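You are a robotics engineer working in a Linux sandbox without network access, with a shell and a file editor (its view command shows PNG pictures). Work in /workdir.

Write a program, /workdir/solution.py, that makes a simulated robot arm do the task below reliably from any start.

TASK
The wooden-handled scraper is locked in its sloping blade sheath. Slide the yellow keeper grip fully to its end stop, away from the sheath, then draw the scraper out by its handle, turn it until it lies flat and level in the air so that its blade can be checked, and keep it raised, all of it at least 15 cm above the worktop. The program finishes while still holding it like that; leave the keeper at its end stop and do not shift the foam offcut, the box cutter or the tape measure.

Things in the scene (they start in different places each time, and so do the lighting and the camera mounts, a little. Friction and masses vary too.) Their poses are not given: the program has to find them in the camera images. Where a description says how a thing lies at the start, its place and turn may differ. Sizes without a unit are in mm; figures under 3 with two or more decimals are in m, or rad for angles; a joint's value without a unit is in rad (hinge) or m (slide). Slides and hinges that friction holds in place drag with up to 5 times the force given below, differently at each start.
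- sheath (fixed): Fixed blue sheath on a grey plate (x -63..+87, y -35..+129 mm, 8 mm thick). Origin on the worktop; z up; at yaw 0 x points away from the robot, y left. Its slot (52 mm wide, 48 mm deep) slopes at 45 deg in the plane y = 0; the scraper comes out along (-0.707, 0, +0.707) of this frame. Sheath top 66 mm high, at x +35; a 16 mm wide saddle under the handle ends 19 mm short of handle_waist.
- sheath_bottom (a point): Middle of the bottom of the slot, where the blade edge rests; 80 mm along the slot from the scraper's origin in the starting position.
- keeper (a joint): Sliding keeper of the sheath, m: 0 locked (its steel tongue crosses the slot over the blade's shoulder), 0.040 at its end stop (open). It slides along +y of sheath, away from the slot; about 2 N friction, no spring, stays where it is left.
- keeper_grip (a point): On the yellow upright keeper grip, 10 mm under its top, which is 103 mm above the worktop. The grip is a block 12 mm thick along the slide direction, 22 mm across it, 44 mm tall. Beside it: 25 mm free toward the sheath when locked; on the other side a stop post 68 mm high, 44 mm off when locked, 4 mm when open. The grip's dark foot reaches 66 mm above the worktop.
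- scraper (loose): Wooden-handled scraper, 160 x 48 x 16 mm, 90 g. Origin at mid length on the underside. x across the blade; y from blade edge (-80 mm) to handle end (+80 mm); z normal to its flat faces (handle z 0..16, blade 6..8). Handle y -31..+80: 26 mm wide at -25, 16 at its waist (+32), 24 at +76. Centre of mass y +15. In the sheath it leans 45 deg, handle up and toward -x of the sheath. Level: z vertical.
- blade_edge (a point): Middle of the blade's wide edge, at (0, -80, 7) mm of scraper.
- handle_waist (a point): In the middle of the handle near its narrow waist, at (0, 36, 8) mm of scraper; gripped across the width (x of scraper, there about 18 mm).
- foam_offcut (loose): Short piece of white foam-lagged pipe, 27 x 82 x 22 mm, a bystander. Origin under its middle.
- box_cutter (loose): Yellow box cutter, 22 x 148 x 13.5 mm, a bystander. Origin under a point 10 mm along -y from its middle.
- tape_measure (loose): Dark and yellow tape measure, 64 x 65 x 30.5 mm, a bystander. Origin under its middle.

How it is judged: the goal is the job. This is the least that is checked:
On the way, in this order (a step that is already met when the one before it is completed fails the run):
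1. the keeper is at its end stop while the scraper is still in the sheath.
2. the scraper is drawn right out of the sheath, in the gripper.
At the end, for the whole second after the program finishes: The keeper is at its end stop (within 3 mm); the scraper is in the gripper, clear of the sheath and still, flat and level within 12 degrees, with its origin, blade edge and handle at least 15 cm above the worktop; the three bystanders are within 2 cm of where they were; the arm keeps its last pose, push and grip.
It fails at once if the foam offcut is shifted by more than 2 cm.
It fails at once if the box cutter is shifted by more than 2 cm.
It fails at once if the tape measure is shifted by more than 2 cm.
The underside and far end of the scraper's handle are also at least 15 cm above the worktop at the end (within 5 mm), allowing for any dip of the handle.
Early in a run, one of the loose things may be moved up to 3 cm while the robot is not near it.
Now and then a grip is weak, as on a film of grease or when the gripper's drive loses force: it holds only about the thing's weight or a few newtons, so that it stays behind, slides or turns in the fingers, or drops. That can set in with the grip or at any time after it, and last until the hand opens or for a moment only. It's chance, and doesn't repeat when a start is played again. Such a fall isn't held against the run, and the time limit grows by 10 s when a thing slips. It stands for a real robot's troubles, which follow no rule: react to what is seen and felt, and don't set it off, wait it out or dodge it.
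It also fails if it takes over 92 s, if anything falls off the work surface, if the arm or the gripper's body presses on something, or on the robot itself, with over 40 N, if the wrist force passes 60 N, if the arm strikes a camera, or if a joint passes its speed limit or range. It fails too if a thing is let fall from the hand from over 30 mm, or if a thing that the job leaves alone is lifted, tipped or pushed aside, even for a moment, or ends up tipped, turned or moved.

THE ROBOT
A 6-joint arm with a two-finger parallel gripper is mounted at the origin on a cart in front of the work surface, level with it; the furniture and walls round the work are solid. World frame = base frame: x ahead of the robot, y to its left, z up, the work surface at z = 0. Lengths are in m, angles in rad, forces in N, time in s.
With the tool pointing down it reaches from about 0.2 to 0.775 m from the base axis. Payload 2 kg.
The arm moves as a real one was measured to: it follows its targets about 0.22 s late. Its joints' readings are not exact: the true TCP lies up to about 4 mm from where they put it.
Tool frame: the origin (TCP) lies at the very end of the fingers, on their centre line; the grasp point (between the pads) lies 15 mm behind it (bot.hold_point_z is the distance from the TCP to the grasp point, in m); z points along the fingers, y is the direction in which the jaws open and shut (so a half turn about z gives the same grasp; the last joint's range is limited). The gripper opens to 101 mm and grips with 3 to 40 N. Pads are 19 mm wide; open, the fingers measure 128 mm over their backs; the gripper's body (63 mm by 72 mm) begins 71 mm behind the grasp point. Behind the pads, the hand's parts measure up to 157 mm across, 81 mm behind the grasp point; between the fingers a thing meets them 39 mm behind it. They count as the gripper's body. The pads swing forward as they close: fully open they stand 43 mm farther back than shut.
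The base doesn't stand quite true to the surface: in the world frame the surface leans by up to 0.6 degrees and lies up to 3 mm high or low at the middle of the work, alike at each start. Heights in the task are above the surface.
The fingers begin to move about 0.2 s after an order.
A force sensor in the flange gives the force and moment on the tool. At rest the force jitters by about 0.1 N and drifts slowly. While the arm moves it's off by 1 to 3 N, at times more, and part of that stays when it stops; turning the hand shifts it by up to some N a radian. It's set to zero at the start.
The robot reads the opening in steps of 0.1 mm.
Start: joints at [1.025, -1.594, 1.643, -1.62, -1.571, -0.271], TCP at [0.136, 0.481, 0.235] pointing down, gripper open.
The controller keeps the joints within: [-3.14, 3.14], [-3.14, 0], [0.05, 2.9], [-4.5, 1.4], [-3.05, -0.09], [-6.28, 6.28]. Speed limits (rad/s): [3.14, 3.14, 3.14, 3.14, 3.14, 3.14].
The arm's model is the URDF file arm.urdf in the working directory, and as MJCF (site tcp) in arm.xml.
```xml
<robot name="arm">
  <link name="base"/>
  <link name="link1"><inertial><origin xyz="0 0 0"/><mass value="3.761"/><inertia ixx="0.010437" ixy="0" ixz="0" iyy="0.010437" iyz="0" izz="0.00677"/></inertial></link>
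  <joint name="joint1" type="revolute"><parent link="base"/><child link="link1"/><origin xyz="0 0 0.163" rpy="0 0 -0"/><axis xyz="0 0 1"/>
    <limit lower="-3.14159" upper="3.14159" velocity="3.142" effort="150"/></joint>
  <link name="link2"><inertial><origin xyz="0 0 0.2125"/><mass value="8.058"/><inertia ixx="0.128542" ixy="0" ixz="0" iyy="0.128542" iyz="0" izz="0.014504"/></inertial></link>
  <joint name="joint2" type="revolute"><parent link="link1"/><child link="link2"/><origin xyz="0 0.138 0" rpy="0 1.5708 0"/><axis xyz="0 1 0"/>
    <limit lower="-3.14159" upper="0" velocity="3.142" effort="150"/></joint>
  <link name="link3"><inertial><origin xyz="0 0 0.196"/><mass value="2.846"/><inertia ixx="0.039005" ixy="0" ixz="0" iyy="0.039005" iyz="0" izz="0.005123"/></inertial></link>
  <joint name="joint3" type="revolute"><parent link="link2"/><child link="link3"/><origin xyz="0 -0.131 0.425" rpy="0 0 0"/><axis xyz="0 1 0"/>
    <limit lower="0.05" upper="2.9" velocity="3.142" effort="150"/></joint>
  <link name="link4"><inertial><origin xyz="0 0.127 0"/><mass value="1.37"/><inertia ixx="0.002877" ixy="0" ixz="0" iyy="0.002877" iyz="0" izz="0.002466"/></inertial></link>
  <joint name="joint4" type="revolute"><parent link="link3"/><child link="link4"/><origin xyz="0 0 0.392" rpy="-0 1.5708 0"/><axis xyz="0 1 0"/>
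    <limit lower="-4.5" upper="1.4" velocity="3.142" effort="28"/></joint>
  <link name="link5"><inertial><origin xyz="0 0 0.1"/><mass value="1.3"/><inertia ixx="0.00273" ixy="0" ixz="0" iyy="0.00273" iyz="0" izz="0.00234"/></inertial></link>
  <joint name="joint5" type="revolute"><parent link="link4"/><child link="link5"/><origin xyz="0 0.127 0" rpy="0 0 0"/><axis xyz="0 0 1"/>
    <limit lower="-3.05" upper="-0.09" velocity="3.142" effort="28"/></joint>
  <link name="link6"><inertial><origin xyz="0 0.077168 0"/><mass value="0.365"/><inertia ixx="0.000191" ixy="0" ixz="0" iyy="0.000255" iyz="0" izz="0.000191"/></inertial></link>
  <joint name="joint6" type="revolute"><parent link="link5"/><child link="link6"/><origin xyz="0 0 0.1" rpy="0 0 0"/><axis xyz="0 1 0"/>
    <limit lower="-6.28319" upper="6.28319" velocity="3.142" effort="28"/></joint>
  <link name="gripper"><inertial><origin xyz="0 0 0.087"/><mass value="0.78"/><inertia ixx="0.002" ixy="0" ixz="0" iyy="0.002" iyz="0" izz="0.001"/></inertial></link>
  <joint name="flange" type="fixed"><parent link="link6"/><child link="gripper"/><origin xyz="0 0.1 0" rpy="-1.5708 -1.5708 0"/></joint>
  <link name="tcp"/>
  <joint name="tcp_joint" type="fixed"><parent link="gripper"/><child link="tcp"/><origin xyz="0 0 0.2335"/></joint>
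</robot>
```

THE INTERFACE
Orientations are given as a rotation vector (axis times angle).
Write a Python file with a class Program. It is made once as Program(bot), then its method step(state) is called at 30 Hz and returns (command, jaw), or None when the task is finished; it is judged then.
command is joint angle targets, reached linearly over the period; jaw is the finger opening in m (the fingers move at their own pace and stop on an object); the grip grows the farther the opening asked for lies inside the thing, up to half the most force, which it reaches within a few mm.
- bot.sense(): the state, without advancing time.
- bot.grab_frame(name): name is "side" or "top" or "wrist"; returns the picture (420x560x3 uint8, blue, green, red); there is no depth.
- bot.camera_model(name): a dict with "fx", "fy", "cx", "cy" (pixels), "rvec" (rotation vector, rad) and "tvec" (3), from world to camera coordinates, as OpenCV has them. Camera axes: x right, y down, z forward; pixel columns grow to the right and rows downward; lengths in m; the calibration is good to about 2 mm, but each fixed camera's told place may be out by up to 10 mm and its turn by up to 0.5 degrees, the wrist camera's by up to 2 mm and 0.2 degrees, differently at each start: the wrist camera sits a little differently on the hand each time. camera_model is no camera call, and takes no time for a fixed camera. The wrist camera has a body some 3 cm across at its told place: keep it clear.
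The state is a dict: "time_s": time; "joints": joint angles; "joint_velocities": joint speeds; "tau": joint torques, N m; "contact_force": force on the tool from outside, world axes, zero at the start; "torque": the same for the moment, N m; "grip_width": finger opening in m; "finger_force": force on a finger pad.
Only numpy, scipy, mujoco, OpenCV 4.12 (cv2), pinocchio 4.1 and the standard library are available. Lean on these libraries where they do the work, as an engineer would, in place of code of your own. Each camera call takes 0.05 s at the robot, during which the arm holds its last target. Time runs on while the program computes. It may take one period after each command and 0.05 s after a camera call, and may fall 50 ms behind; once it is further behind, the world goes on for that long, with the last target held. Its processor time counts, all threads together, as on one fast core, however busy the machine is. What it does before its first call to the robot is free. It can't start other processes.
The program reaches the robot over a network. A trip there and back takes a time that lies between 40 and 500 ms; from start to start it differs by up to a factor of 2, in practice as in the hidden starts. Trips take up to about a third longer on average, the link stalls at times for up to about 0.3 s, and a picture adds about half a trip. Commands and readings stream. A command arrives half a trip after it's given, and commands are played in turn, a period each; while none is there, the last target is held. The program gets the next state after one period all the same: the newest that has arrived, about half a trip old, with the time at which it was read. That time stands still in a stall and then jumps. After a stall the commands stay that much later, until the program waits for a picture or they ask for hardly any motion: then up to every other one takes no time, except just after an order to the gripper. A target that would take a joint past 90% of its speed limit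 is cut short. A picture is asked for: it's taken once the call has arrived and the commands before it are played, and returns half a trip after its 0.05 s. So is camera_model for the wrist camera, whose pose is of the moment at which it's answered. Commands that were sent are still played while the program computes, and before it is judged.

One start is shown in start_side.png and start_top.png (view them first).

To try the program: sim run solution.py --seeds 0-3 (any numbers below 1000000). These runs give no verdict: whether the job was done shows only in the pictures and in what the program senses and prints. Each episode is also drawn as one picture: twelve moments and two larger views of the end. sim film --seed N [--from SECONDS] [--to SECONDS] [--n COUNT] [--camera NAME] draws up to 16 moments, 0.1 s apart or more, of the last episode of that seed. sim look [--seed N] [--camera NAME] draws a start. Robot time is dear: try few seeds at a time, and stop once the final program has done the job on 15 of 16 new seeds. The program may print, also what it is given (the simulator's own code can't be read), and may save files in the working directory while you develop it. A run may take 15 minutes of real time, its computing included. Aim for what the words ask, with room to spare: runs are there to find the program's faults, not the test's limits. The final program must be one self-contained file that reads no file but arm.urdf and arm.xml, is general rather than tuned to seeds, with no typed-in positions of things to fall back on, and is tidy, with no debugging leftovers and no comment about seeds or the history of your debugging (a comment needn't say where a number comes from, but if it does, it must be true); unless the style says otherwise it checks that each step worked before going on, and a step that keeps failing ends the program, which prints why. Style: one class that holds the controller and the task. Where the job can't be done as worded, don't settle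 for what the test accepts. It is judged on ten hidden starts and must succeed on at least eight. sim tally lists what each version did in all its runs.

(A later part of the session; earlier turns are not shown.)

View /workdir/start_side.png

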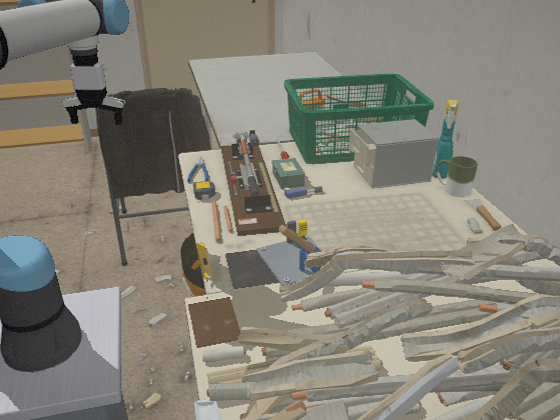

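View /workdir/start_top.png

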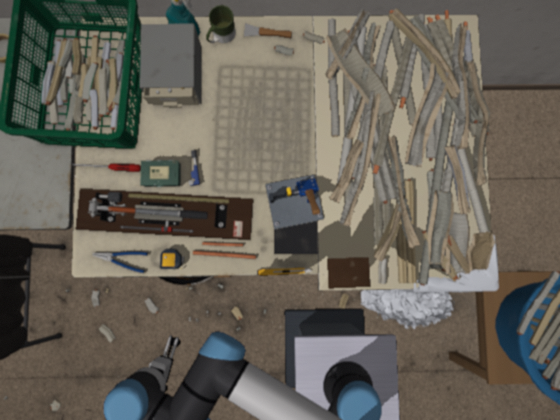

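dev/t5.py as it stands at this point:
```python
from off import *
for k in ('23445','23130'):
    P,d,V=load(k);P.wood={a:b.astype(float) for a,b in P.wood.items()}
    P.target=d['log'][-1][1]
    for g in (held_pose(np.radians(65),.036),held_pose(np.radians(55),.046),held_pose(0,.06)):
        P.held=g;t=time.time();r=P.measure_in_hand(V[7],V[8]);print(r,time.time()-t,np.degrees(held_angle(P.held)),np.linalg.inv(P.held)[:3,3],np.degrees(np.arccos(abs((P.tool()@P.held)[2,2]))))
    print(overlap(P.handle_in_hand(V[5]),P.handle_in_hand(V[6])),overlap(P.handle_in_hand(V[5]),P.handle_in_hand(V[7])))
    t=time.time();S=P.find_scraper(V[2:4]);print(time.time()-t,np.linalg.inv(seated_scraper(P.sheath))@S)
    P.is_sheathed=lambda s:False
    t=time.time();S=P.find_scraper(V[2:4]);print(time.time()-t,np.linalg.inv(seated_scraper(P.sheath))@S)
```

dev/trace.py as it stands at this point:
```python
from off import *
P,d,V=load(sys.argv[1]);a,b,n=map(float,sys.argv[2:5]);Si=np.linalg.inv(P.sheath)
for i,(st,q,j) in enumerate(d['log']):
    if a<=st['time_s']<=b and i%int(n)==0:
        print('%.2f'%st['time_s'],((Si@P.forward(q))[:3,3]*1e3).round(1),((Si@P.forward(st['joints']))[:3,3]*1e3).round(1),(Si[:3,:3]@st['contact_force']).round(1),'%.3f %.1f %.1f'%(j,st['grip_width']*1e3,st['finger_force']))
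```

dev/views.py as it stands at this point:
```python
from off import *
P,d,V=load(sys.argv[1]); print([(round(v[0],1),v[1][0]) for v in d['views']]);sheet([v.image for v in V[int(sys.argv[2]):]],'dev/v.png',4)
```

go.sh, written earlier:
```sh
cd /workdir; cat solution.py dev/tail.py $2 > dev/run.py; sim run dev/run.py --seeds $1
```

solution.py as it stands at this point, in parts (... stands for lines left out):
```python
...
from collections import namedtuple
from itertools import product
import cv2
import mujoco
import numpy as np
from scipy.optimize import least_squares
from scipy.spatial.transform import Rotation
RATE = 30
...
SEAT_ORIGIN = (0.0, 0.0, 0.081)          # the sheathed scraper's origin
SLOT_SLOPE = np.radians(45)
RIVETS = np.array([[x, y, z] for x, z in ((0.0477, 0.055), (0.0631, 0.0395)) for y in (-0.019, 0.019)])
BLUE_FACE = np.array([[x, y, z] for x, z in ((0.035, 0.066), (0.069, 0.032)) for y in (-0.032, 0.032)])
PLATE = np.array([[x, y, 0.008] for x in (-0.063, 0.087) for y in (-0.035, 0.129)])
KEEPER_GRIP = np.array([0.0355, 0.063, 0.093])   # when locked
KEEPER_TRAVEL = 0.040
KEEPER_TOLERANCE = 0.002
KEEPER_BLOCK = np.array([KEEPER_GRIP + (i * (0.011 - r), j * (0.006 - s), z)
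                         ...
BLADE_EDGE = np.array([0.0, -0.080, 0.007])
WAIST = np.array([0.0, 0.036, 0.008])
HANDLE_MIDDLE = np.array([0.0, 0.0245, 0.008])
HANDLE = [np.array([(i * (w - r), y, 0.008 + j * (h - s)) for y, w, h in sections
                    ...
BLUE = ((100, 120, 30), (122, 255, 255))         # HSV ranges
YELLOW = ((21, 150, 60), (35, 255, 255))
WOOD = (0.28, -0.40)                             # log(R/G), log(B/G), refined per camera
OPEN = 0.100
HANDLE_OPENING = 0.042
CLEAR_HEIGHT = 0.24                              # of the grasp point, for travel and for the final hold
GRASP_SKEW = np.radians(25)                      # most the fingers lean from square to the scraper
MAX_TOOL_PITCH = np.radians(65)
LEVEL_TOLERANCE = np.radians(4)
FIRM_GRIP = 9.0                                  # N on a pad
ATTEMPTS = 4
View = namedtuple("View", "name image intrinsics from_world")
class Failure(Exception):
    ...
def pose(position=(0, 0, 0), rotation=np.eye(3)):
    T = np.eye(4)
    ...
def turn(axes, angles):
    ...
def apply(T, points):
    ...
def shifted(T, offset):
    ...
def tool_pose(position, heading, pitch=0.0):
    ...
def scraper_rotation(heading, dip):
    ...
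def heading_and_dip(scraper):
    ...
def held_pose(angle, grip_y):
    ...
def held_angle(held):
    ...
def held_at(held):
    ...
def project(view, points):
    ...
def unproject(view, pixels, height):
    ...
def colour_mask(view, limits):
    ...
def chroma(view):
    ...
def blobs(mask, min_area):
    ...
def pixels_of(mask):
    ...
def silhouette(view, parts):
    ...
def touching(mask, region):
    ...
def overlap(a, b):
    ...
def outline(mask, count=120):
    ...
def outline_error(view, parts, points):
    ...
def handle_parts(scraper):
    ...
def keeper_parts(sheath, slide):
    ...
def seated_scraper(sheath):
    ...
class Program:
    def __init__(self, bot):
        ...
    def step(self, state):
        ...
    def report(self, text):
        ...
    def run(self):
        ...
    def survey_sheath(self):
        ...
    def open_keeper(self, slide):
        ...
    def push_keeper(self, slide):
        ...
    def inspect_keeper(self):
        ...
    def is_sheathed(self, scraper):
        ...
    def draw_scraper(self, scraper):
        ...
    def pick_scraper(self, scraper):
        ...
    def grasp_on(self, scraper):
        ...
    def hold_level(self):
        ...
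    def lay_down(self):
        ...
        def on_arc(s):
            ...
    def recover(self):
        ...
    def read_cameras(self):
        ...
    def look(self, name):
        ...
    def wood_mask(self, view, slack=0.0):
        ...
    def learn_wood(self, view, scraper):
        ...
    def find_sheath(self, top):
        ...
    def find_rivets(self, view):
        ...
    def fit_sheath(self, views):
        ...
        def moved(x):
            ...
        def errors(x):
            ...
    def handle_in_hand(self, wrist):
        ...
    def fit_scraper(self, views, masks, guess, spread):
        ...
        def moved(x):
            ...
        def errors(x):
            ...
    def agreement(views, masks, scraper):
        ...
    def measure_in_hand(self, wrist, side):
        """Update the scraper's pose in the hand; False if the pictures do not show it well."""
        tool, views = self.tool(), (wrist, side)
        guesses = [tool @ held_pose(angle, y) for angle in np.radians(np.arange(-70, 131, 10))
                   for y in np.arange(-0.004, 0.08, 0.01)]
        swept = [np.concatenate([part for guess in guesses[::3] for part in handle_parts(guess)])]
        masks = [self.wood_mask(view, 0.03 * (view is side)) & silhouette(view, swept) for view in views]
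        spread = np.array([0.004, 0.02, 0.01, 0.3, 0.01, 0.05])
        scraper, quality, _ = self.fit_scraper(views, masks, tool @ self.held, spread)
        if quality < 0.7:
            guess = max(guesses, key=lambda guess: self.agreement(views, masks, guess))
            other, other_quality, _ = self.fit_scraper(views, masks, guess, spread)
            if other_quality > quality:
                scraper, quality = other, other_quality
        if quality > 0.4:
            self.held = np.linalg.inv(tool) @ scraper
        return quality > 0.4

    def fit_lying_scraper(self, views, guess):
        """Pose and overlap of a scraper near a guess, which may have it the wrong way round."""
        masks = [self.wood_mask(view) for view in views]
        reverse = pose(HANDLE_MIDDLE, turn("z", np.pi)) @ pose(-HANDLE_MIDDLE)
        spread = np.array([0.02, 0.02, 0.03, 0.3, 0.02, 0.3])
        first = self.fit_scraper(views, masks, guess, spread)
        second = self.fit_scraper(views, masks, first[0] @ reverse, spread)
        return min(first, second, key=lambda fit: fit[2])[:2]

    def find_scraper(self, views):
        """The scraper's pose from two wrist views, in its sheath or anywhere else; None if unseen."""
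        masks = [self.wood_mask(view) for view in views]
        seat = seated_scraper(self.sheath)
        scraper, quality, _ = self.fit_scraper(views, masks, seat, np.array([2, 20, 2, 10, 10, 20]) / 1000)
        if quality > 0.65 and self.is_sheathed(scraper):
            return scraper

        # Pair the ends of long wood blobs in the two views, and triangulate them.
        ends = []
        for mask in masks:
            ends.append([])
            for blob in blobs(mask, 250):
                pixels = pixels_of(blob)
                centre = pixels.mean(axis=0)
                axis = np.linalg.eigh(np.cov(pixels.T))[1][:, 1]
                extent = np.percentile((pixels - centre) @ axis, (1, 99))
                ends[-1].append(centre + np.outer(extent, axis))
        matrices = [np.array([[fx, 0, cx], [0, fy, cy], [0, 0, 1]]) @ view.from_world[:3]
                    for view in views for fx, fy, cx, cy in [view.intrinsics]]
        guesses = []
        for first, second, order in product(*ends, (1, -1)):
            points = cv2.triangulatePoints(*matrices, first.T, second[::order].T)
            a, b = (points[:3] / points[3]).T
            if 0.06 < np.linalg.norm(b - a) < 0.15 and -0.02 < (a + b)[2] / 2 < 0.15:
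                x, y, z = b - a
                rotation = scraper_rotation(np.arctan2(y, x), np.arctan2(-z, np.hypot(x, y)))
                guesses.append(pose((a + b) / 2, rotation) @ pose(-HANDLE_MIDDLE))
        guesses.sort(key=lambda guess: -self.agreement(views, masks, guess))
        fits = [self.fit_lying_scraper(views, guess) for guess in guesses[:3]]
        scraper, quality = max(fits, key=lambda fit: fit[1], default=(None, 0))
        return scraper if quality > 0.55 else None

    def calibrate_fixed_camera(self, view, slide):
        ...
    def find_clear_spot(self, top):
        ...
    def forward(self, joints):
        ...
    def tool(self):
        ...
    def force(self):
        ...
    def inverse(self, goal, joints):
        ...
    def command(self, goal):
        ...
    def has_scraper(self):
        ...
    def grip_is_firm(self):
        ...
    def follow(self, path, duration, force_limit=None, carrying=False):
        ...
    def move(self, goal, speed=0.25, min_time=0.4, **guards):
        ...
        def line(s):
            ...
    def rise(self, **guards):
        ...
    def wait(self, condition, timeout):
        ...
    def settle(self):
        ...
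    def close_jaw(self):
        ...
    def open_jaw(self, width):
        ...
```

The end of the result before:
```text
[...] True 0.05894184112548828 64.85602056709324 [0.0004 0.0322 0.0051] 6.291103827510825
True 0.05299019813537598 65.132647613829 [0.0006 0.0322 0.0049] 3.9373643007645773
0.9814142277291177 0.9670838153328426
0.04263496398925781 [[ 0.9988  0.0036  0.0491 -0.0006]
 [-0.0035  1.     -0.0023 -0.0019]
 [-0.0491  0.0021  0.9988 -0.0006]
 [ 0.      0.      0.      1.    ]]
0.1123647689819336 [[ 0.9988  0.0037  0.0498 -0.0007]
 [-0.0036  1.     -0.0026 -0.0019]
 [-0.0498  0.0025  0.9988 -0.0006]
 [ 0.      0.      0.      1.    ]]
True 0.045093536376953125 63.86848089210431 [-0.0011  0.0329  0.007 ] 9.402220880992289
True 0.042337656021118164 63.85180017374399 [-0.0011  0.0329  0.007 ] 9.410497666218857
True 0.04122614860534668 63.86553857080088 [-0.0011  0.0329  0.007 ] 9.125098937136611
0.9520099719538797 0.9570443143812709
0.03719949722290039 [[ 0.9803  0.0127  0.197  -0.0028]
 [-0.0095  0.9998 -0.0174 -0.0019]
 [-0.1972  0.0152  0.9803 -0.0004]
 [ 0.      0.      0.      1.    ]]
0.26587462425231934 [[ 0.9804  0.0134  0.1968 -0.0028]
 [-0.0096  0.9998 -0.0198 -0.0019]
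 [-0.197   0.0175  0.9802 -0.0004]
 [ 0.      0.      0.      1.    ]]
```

```bash
cd /workdir; sed -i 's/0.3, 0.01, 0.05\]/0.3, 0.0, 0.05]/; s/0.3, 0.02, 0.3\]/0.3, 0.0, 0.3]/; s/\[2, 20, 2, 10, 10, 20\]/[2, 20, 2, 10, 0, 20]/' solution.py; python dev/t5.py; bash dev/go.sh 2-7
```

```text
True 0.05548977851867676 65.49519417688518 [0.0009 0.0321 0.0047] 0.7053361702640257
True 0.04185652732849121 65.48885095208155 [0.0009 0.0321 0.0047] 0.6990907139814351
True 0.04973912239074707 65.54104101833221 [0.0009 0.0321 0.0047] 0.7655493401555997
0.9814142277291177 0.9670838153328426
0.026675701141357422 [[ 1.      0.0029 -0.     -0.0003]
 [-0.0029  1.     -0.0023 -0.002 ]
 [-0.      0.0023  1.     -0.0007]
 [ 0.      0.      0.      1.    ]]
0.09999442100524902 [[ 0.9997  0.0034  0.0255 -0.0005]
 [-0.0034  1.     -0.0026 -0.0019]
 [-0.0255  0.0025  0.9997 -0.0007]
 [ 0.      0.      0.      1.    ]]
True 0.04789090156555176 63.975375203355505 [-0.0008  0.0328  0.0063] 0.8144346140071208
True 0.04692530632019043 63.9749333965008 [-0.0008  0.0328  0.0063] 0.8171423802015888
True 0.048093318939208984 64.10775461594653 [-0.0008  0.0327  0.0063] 0.7733803664754819
0.9520099719538797 0.9570443143812709
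0.03823447227478027 [[ 0.9999  0.0103 -0.0001 -0.001 ]
 [-0.0103  0.9998 -0.0152 -0.0022]
 [-0.0001  0.0152  0.9999 -0.0008]
 [ 0.      0.      0.      1.    ]]
0.2948460578918457 [[ 0.9997  0.0119  0.0191 -0.0012]
 [-0.0116  0.9998 -0.0169 -0.0022]
 [-0.0193  0.0167  0.9997 -0.0008]
 [ 0.      0.      0.      1.    ]]
seed 2: ran (33.82 s, 0.1 s of it while the program computed)
  peaks (forces smoothed over 0.04 s; joint_speed as a share of its limit): {'wrist_N': 19.08, 'joint_speed': 0.48}
  printed:
     18.5 s  keeper at 39.6 mm
     32.1 s  tilt 0.9 deg, held at 36 mm
     32.1 s  done: the keeper is at its stop and the scraper is held level
    log 23901 sheath [ 0.598   0.1174 -0.0026] -0.071 spot [0.805 0.144 0.   ]
seed 3: ran (33.16 s, 0.11 s of it while the program computed)
  peaks (forces smoothed over 0.04 s; joint_speed as a share of its limit): {'wrist_N': 19.21, 'joint_speed': 0.51}
  printed:
     17.9 s  keeper at 39.2 mm
     31.4 s  tilt 0.9 deg, held at 36 mm
     31.4 s  done: the keeper is at its stop and the scraper is held level
    log 22451 sheath [ 0.4979  0.0836 -0.0029] 0.25 spot [0.726 0.133 0.   ]
seed 4: ran (30.22 s, 0.1 s of it while the program computed)
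  peaks (forces smoothed over 0.04 s; joint_speed as a share of its limit): {'wrist_N': 18.14, 'joint_speed': 0.48}
  printed:
     16.5 s  keeper at 40.0 mm
     28.6 s  tilt 1.4 deg, held at 36 mm
     28.6 s  done: the keeper is at its stop and the scraper is held level
    log 23224 sheath [ 0.6075  0.1066 -0.0024] 0.022 spot [0.741 0.348 0.   ]
seed 5: ran (28.67 s, 0.12 s of it while the program computed)
  peaks (forces smoothed over 0.04 s; joint_speed as a share of its limit): {'wrist_N': 13.35, 'joint_speed': 0.4}
  printed:
     15.6 s  keeper at 40.0 mm
     27.1 s  tilt 0.2 deg, held at 37 mm
     27.1 s  done: the keeper is at its stop and the scraper is held level
    log 23009 sheath [ 0.5122  0.0914 -0.0019] 0.028 spot [0.728 0.147 0.   ]
seed 6: ran (32.21 s, 0.14 s of it while the program computed)
  peaks (forces smoothed over 0.04 s; joint_speed as a share of its limit): {'wrist_N': 18.29, 'joint_speed': 0.49}
  printed:
     17.6 s  keeper at 39.9 mm
     30.5 s  tilt 0.5 deg, held at 36 mm
     30.5 s  done: the keeper is at its stop and the scraper is held level
    log 19727 sheath [ 0.5042  0.0765 -0.0028] 0.187 spot [0.725 0.136 0.   ]
seed 7: ran (33.16 s, 0.21 s of it while the program computed)
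  peaks (forces smoothed over 0.04 s; joint_speed as a share of its limit): {'wrist_N': 20.04, 'joint_speed': 0.43}
  printed:
     18.0 s  keeper at 39.8 mm
     31.4 s  tilt 0.1 deg, held at 37 mm
     31.4 s  done: the keeper is at its stop and the scraper is held level
    log 20318 sheath [ 0.5696  0.1419 -0.0024] 0.067 spot [0.791 0.165 0.   ]
seed 2 drawn, picture: /workdir/pics/film_14_2.png
seed 3 drawn, picture: /workdir/pics/film_14_3.png
seed 4 drawn, picture: /workdir/pics/film_14_4.png
seed 5 drawn, picture: /workdir/pics/film_14_5.png
seed 6 drawn, picture: /workdir/pics/film_14_6.png
seed 7 drawn, picture: /workdir/pics/film_14_7.png
6 run
```

```bash
cd /workdir; cat > dev/inj.py <<'E'

_Q=Program
class Program(_Q):
    # FAULTS: camera key -> (start after grip [s], duration, extra opening)
    t0=None;over=False
    def close_jaw(s):
        yield from super().close_jaw()
        if s.held is not None and s.t0 is None:
            s.t0=0;s.w0=s.state['grip_width'];s.f=FAULTS[int(abs(s.bot.camera_model('top')['tvec'][0])*1e5)];print('fault',s.f)
    def step(s,st):
        r=super().step(st)
        if r is None or s.t0 is None or s.over: return r
        s.t0+=1/30
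        if s.jaw>0 or s.t0>s.f[0]+s.f[1]: s.over=True
        elif s.t0>s.f[0]: return r[0],s.w0+s.f[2]
        return r
E
(cat dev/inj.py; echo "FAULTS={23901:(0,99,.002),22451:(4.0,99,.0012),23224:(5.2,.3,.001),23009:(5.0,99,.012)}") > dev/i.py; bash dev/go.sh 2-5 dev/i.py
```

```text
seed 2: ran (49.47 s, 0.09 s of it while the program computed)
  peaks (forces smoothed over 0.04 s; joint_speed as a share of its limit): {'wrist_N': 19.08, 'joint_speed': 0.57}
  printed:
     18.4 s  keeper at 39.7 mm
    fault (0, 99, 0.002)
     25.4 s  the scraper does not follow the hand
     27.4 s  looking for the scraper
     47.8 s  tilt 0.2 deg, held at 36 mm
     47.8 s  done: the keeper is at its stop and the scraper is held level
    log 23901 sheath [ 0.598   0.1174 -0.0026] -0.071 spot [0.805 0.144 0.   ]
seed 3: ran (62.38 s, 0.35 s of it while the program computed)
  peaks (forces smoothed over 0.04 s; joint_speed as a share of its limit): {'wrist_N': 30.91, 'joint_speed': 0.51}
  printed:
     17.8 s  keeper at 39.2 mm
    fault (4.0, 99, 0.0012)
     31.4 s  tilt 0.0 deg, held at 36 mm
     31.4 s  the scraper slips in the fingers: laying it down
     37.0 s  looking for the scraper
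     57.0 s  tilt 7.0 deg, held at 32 mm
     60.6 s  tilt 0.1 deg, held at 32 mm
     60.6 s  done: the keeper is at its stop and the scraper is held level
    log 22451 sheath [ 0.4979  0.0836 -0.0029] 0.25 spot [0.726 0.133 0.   ]
seed 4: ran (30.22 s, 0.1 s of it while the program computed)
  peaks (forces smoothed over 0.04 s; joint_speed as a share of its limit): {'wrist_N': 18.14, 'joint_speed': 0.48}
  printed:
     16.5 s  keeper at 40.0 mm
    fault (5.2, 0.3, 0.001)
     28.6 s  tilt 1.2 deg, held at 37 mm
     28.6 s  done: the keeper is at its stop and the scraper is held level
    log 23224 sheath [ 0.6075  0.1066 -0.0024] 0.022 spot [0.741 0.348 0.   ]
seed 5: ran (28.67 s, 0.09 s of it while the program computed)
  peaks (forces smoothed over 0.04 s; joint_speed as a share of its limit): {'wrist_N': 13.72, 'joint_speed': 0.4}
  printed:
     15.7 s  keeper at 40.0 mm
    fault (5.0, 99, 0.012)
     27.1 s  tilt 0.2 deg, held at 37 mm
     27.1 s  done: the keeper is at its stop and the scraper is held level
    log 23009 sheath [ 0.5122  0.0914 -0.0019] 0.028 spot [0.728 0.147 0.   ]
seed 2 drawn, picture: /workdir/pics/film_18_2.png
seed 3 drawn, picture: /workdir/pics/film_18_3.png
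seed 4 drawn, picture: /workdir/pics/film_18_4.png
seed 5 drawn, picture: /workdir/pics/film_18_5.png
4 run
```

```bash
cd /workdir; python dev/trace.py 22451 26 61 12; python dev/views.py 22451 7
```

View /workdir/dev/v.png

```text
26.35 [-83.4   0.  176.9] [-47.3   0.  139.6] [ 0.9 -1.5 -2.4] 0.000 18.0 17.4
26.76 [-83.    0.  242.9] [-74.7  -0.  167.2] [ 0.4 -1.7 -2.5] 0.000 18.0 17.5
27.15 [-21.9  -0.  242.9] [-82.8  -0.1 201.9] [-0.1 -1.9 -3. ] 0.000 18.0 17.5
27.56 [ 99.1  -0.1 242.9] [-72.3  -0.  241. ] [-0.9 -1.5 -3.4] 0.000 18.0 17.5
27.96 [188.8  -0.1 242.9] [  7.2  -0.4 241.6] [-0.6 -1.6 -2.2] 0.000 18.0 17.5
28.36 [198.5  -0.1 242.9] [124.9  -0.8 241.4] [-0.7 -1.7 -0.5] 0.000 18.0 17.5
28.73 [198.5  -0.1 242.9] [189.4  -0.3 242.2] [-0.5 -1.7 -1.2] 0.000 18.0 17.5
29.16 [198.5  -0.1 242.9] [198.3  -0.1 242.9] [-0.7 -1.7 -0.3] 0.000 19.3 0.0
31.73 [198.5  -0.1 242.9] [198.5  -0.1 242.9] [-0.9 -1.9  0.1] 0.000 19.3 0.0
33.58 [197.1   0.2 226.8] [198.5  -0.1 242.9] [-0.7 -1.6 -0.1] 0.000 19.3 0.0
33.98 [189.7   2.1 144.9] [198.5  -0.1 242.4] [-1.  -1.6  0.4] 0.000 19.3 0.0
34.39 [182.6   3.9  66.9] [195.5   0.6 204.4] [-0.9 -2.3  1. ] 0.000 19.3 0.0
34.80 [181.6   4.2  48.7] [188.1   2.5 117.7] [-0.4 -1.4  0.1] 0.000 19.3 0.0
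35.16 [181.6   4.2  29.9] [182.5   3.9  63.3] [-1.  -1.6 -0.4] 0.000 19.3 0.0
35.59 [181.6   4.2  29.9] [181.7   4.2  42.3] [ 0.2 -1.8  0.5] 0.000 19.3 0.0
35.98 [181.6   4.2  29.9] [183.7   3.8  34.1] [-5.9 -0.8 27.5] 0.000 19.4 13.5
36.39 [181.6   4.2  29.9] [184.    3.7  34. ] [-7.6 -0.7 30.1] 0.000 19.4 14.8
36.80 [181.6   4.2  29.9] [184.    3.7  34. ] [-7.4 -0.6 30.1] 0.000 19.4 14.9
37.17 [181.6   4.2  29.9] [184.    3.7  34. ] [-7.4 -0.4 30.3] 0.042 19.4 14.9
37.60 [181.6   4.2  29.9] [184.    3.7  34. ] [-7.4 -0.6 30.3] 0.042 19.4 14.9
38.00 [176.4   5.5  41.2] [182.4   3.8  31.2] [-0.6 -3.2  8.2] 0.042 42.0 4.0
38.37 [161.1   9.4  84.2] [182.4   3.8  31.2] [-0.6 -3.5  8.3] 0.042 42.0 4.0
38.80 [161.1   9.4 183.1] [168.    7.7  60.9] [-0.9 -2.1  0.6] 0.042 42.0 0.0
39.17 [159.8   9.1 243.4] [161.7   9.3 103.1] [-0.7 -3.  -0.6] 0.100 42.0 0.0
39.59 [ 21.8 -27.5 292.2] [162.4   9.1 207.9] [ 0.  -2.  -0.1] 0.100 42.0 0.0
39.99 [ -8.5 -35.5 302.9] [130.5   0.5 253. ] [ 1.1 -0.9  0.6] 0.100 59.7 0.0
40.40 [ -8.5 -35.5 302.9] [  8.  -33.3 298.7] [-1.3 -1.7  0.4] 0.100 100.0 0.0
40.77 [ -8.5 -35.5 302.9] [ -7.9 -35.5 302.8] [-0.8 -1.3  0.4] 0.100 100.0 0.0
41.92 [ 59.2  10.8 287.9] [ -8.5 -35.5 302.9] [-0.2 -1.1  0.1] 0.100 100.0 0.0
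42.33 [126.9  57.  272.9] [ -4.1 -32.6 302. ] [-1.5 -2.1 -0.1] 0.100 100.0 0.0
42.73 [126.9  57.  272.9] [ 90.5  28.4 284.3] [ 1.4 -2.5  1.2] 0.100 100.0 0.0
43.14 [126.9  57.  272.9] [125.8  56.1 273.2] [ 0.2 -1.8  0.3] 0.100 100.0 0.0
44.32 [135.5  51.7 242.7] [126.9  57.  272.9] [-0.7 -1.8  0.5] 0.042 100.0 0.0
44.72 [161.5  35.6 152. ] [126.9  57.  272.7] [-0.9 -1.6  0.7] 0.042 100.0 0.0
45.12 [161.5  35.6 152. ] [150.   43.2 197.2] [ 0.4 -1.9 -1. ] 0.042 68.0 0.0
45.50 [161.5  35.6 152. ] [161.1  35.9 153.9] [-0.3 -1.1  0.3] 0.042 42.0 0.0
46.61 [161.1  35.7 128.7] [161.5  35.6 152. ] [-0.  -1.5 -0.3] 0.042 42.0 0.0
46.98 [160.4  36.   89. ] [161.5  35.6 152. ] [-0.2 -1.6 -0.2] 0.042 42.0 0.0
47.40 [160.4  36.   89. ] [160.9  35.8 105.3] [-0.  -0.7 -0.5] 0.042 42.0 0.0
47.80 [160.4  36.   89. ] [160.4  36.   89.5] [-0.  -2.  -0.2] 0.042 42.0 0.0
48.88 [160.5  36.1  62.5] [160.4  36.   88.9] [ 0.2 -1.3  0. ] 0.042 42.0 0.0
49.29 [160.5  36.1  53.5] [160.5  36.   85.1] [-0.2 -1.7  0.9] 0.042 42.0 0.0
49.69 [160.5  36.1  39. ] [160.5  36.1  59.8] [-0.1 -1.4  0.1] 0.042 42.0 0.0
50.04 [160.5  36.1  28.4] [160.6  36.1  51.1] [-0.5 -1.7 -0.2] 0.042 42.0 0.0
50.49 [160.6  36.1  27.9] [160.5  36.1  35.1] [ 0.  -1.6 -0.1] 0.042 42.0 0.0
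50.89 [160.6  36.1  27.9] [160.5  36.1  28.3] [-0.2 -1.2 -0.3] 0.042 42.0 0.0
51.27 [160.6  36.1  27.9] [160.6  36.1  27.9] [-0.1 -1.6 -0.3] 0.000 42.0 0.0
51.68 [160.6  36.1  27.9] [160.6  36.1  27.9] [-0.  -1.5 -0.3] 0.000 33.8 0.0
52.09 [160.5  36.1  38.3] [160.7  36.   28.2] [-0.4 -1.5  2. ] 0.000 16.2 17.2
52.49 [160.5  36.1  62.4] [160.6  36.1  28.3] [-0.1 -1.4 -1.2] 0.000 16.2 17.4
52.88 [160.6  36.1 150.4] [160.6  36.1  48. ] [-0.1 -1.6 -2. ] 0.000 16.2 17.4
53.26 [160.5  36.1 238.4] [160.4  36.1  74.1] [-0.1 -1.2 -3.2] 0.000 16.2 17.4
53.69 [193.    5.2 242.9] [161.7  35.8 176.1] [-0.7 -2.2 -2.4] 0.000 16.2 17.4
54.09 [198.5  -0.1 242.9] [163.2  33.9 238.3] [-0.9 -0.7 -1.2] 0.000 16.2 17.4
54.49 [198.5  -0.1 242.9] [195.2   3.4 242.6] [-0.1 -2.  -1.5] 0.000 16.2 17.4
54.89 [198.5  -0.1 242.9] [198.4  -0.  242.8] [-0.9 -1.5 -1.7] 0.000 16.2 17.4
57.30 [198.5  -0.1 242.9] [198.5  -0.1 242.8] [-0.6 -1.7 -1.9] 0.000 16.2 17.4
57.69 [198.5  -0.1 242.9] [198.6  -0.2 242.7] [-0.1 -2.2 -2. ] 0.000 16.2 17.4
58.09 [198.5  -0.1 242.9] [198.5  -0.1 242.9] [-0.8 -2.  -1.9] 0.000 16.2 17.4
58.48 [198.5  -0.1 242.9] [198.5  -0.1 242.8] [-0.5 -1.6 -1.6] 0.000 16.2 17.4
[(0.0, 'top'), (0.0, 'side'), (4.0, 'wrist'), (6.4, 'wrist'), (17.8, 'wrist'), (22.7, 'wrist'), (24.8, 'wrist'), (29.2, 'wrist'), (29.2, 'side'), (29.2, 'wrist'), (31.9, 'wrist'), (31.9, 'side'), (41.0, 'wrist'), (43.4, 'wrist'), (45.8, 'wrist'), (47.9, 'wrist'), (55.0, 'wrist'), (55.0, 'side'), (55.0, 'wrist'), (58.5, 'wrist'), (58.5, 'side'), (58.5, 'wrist')]
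```

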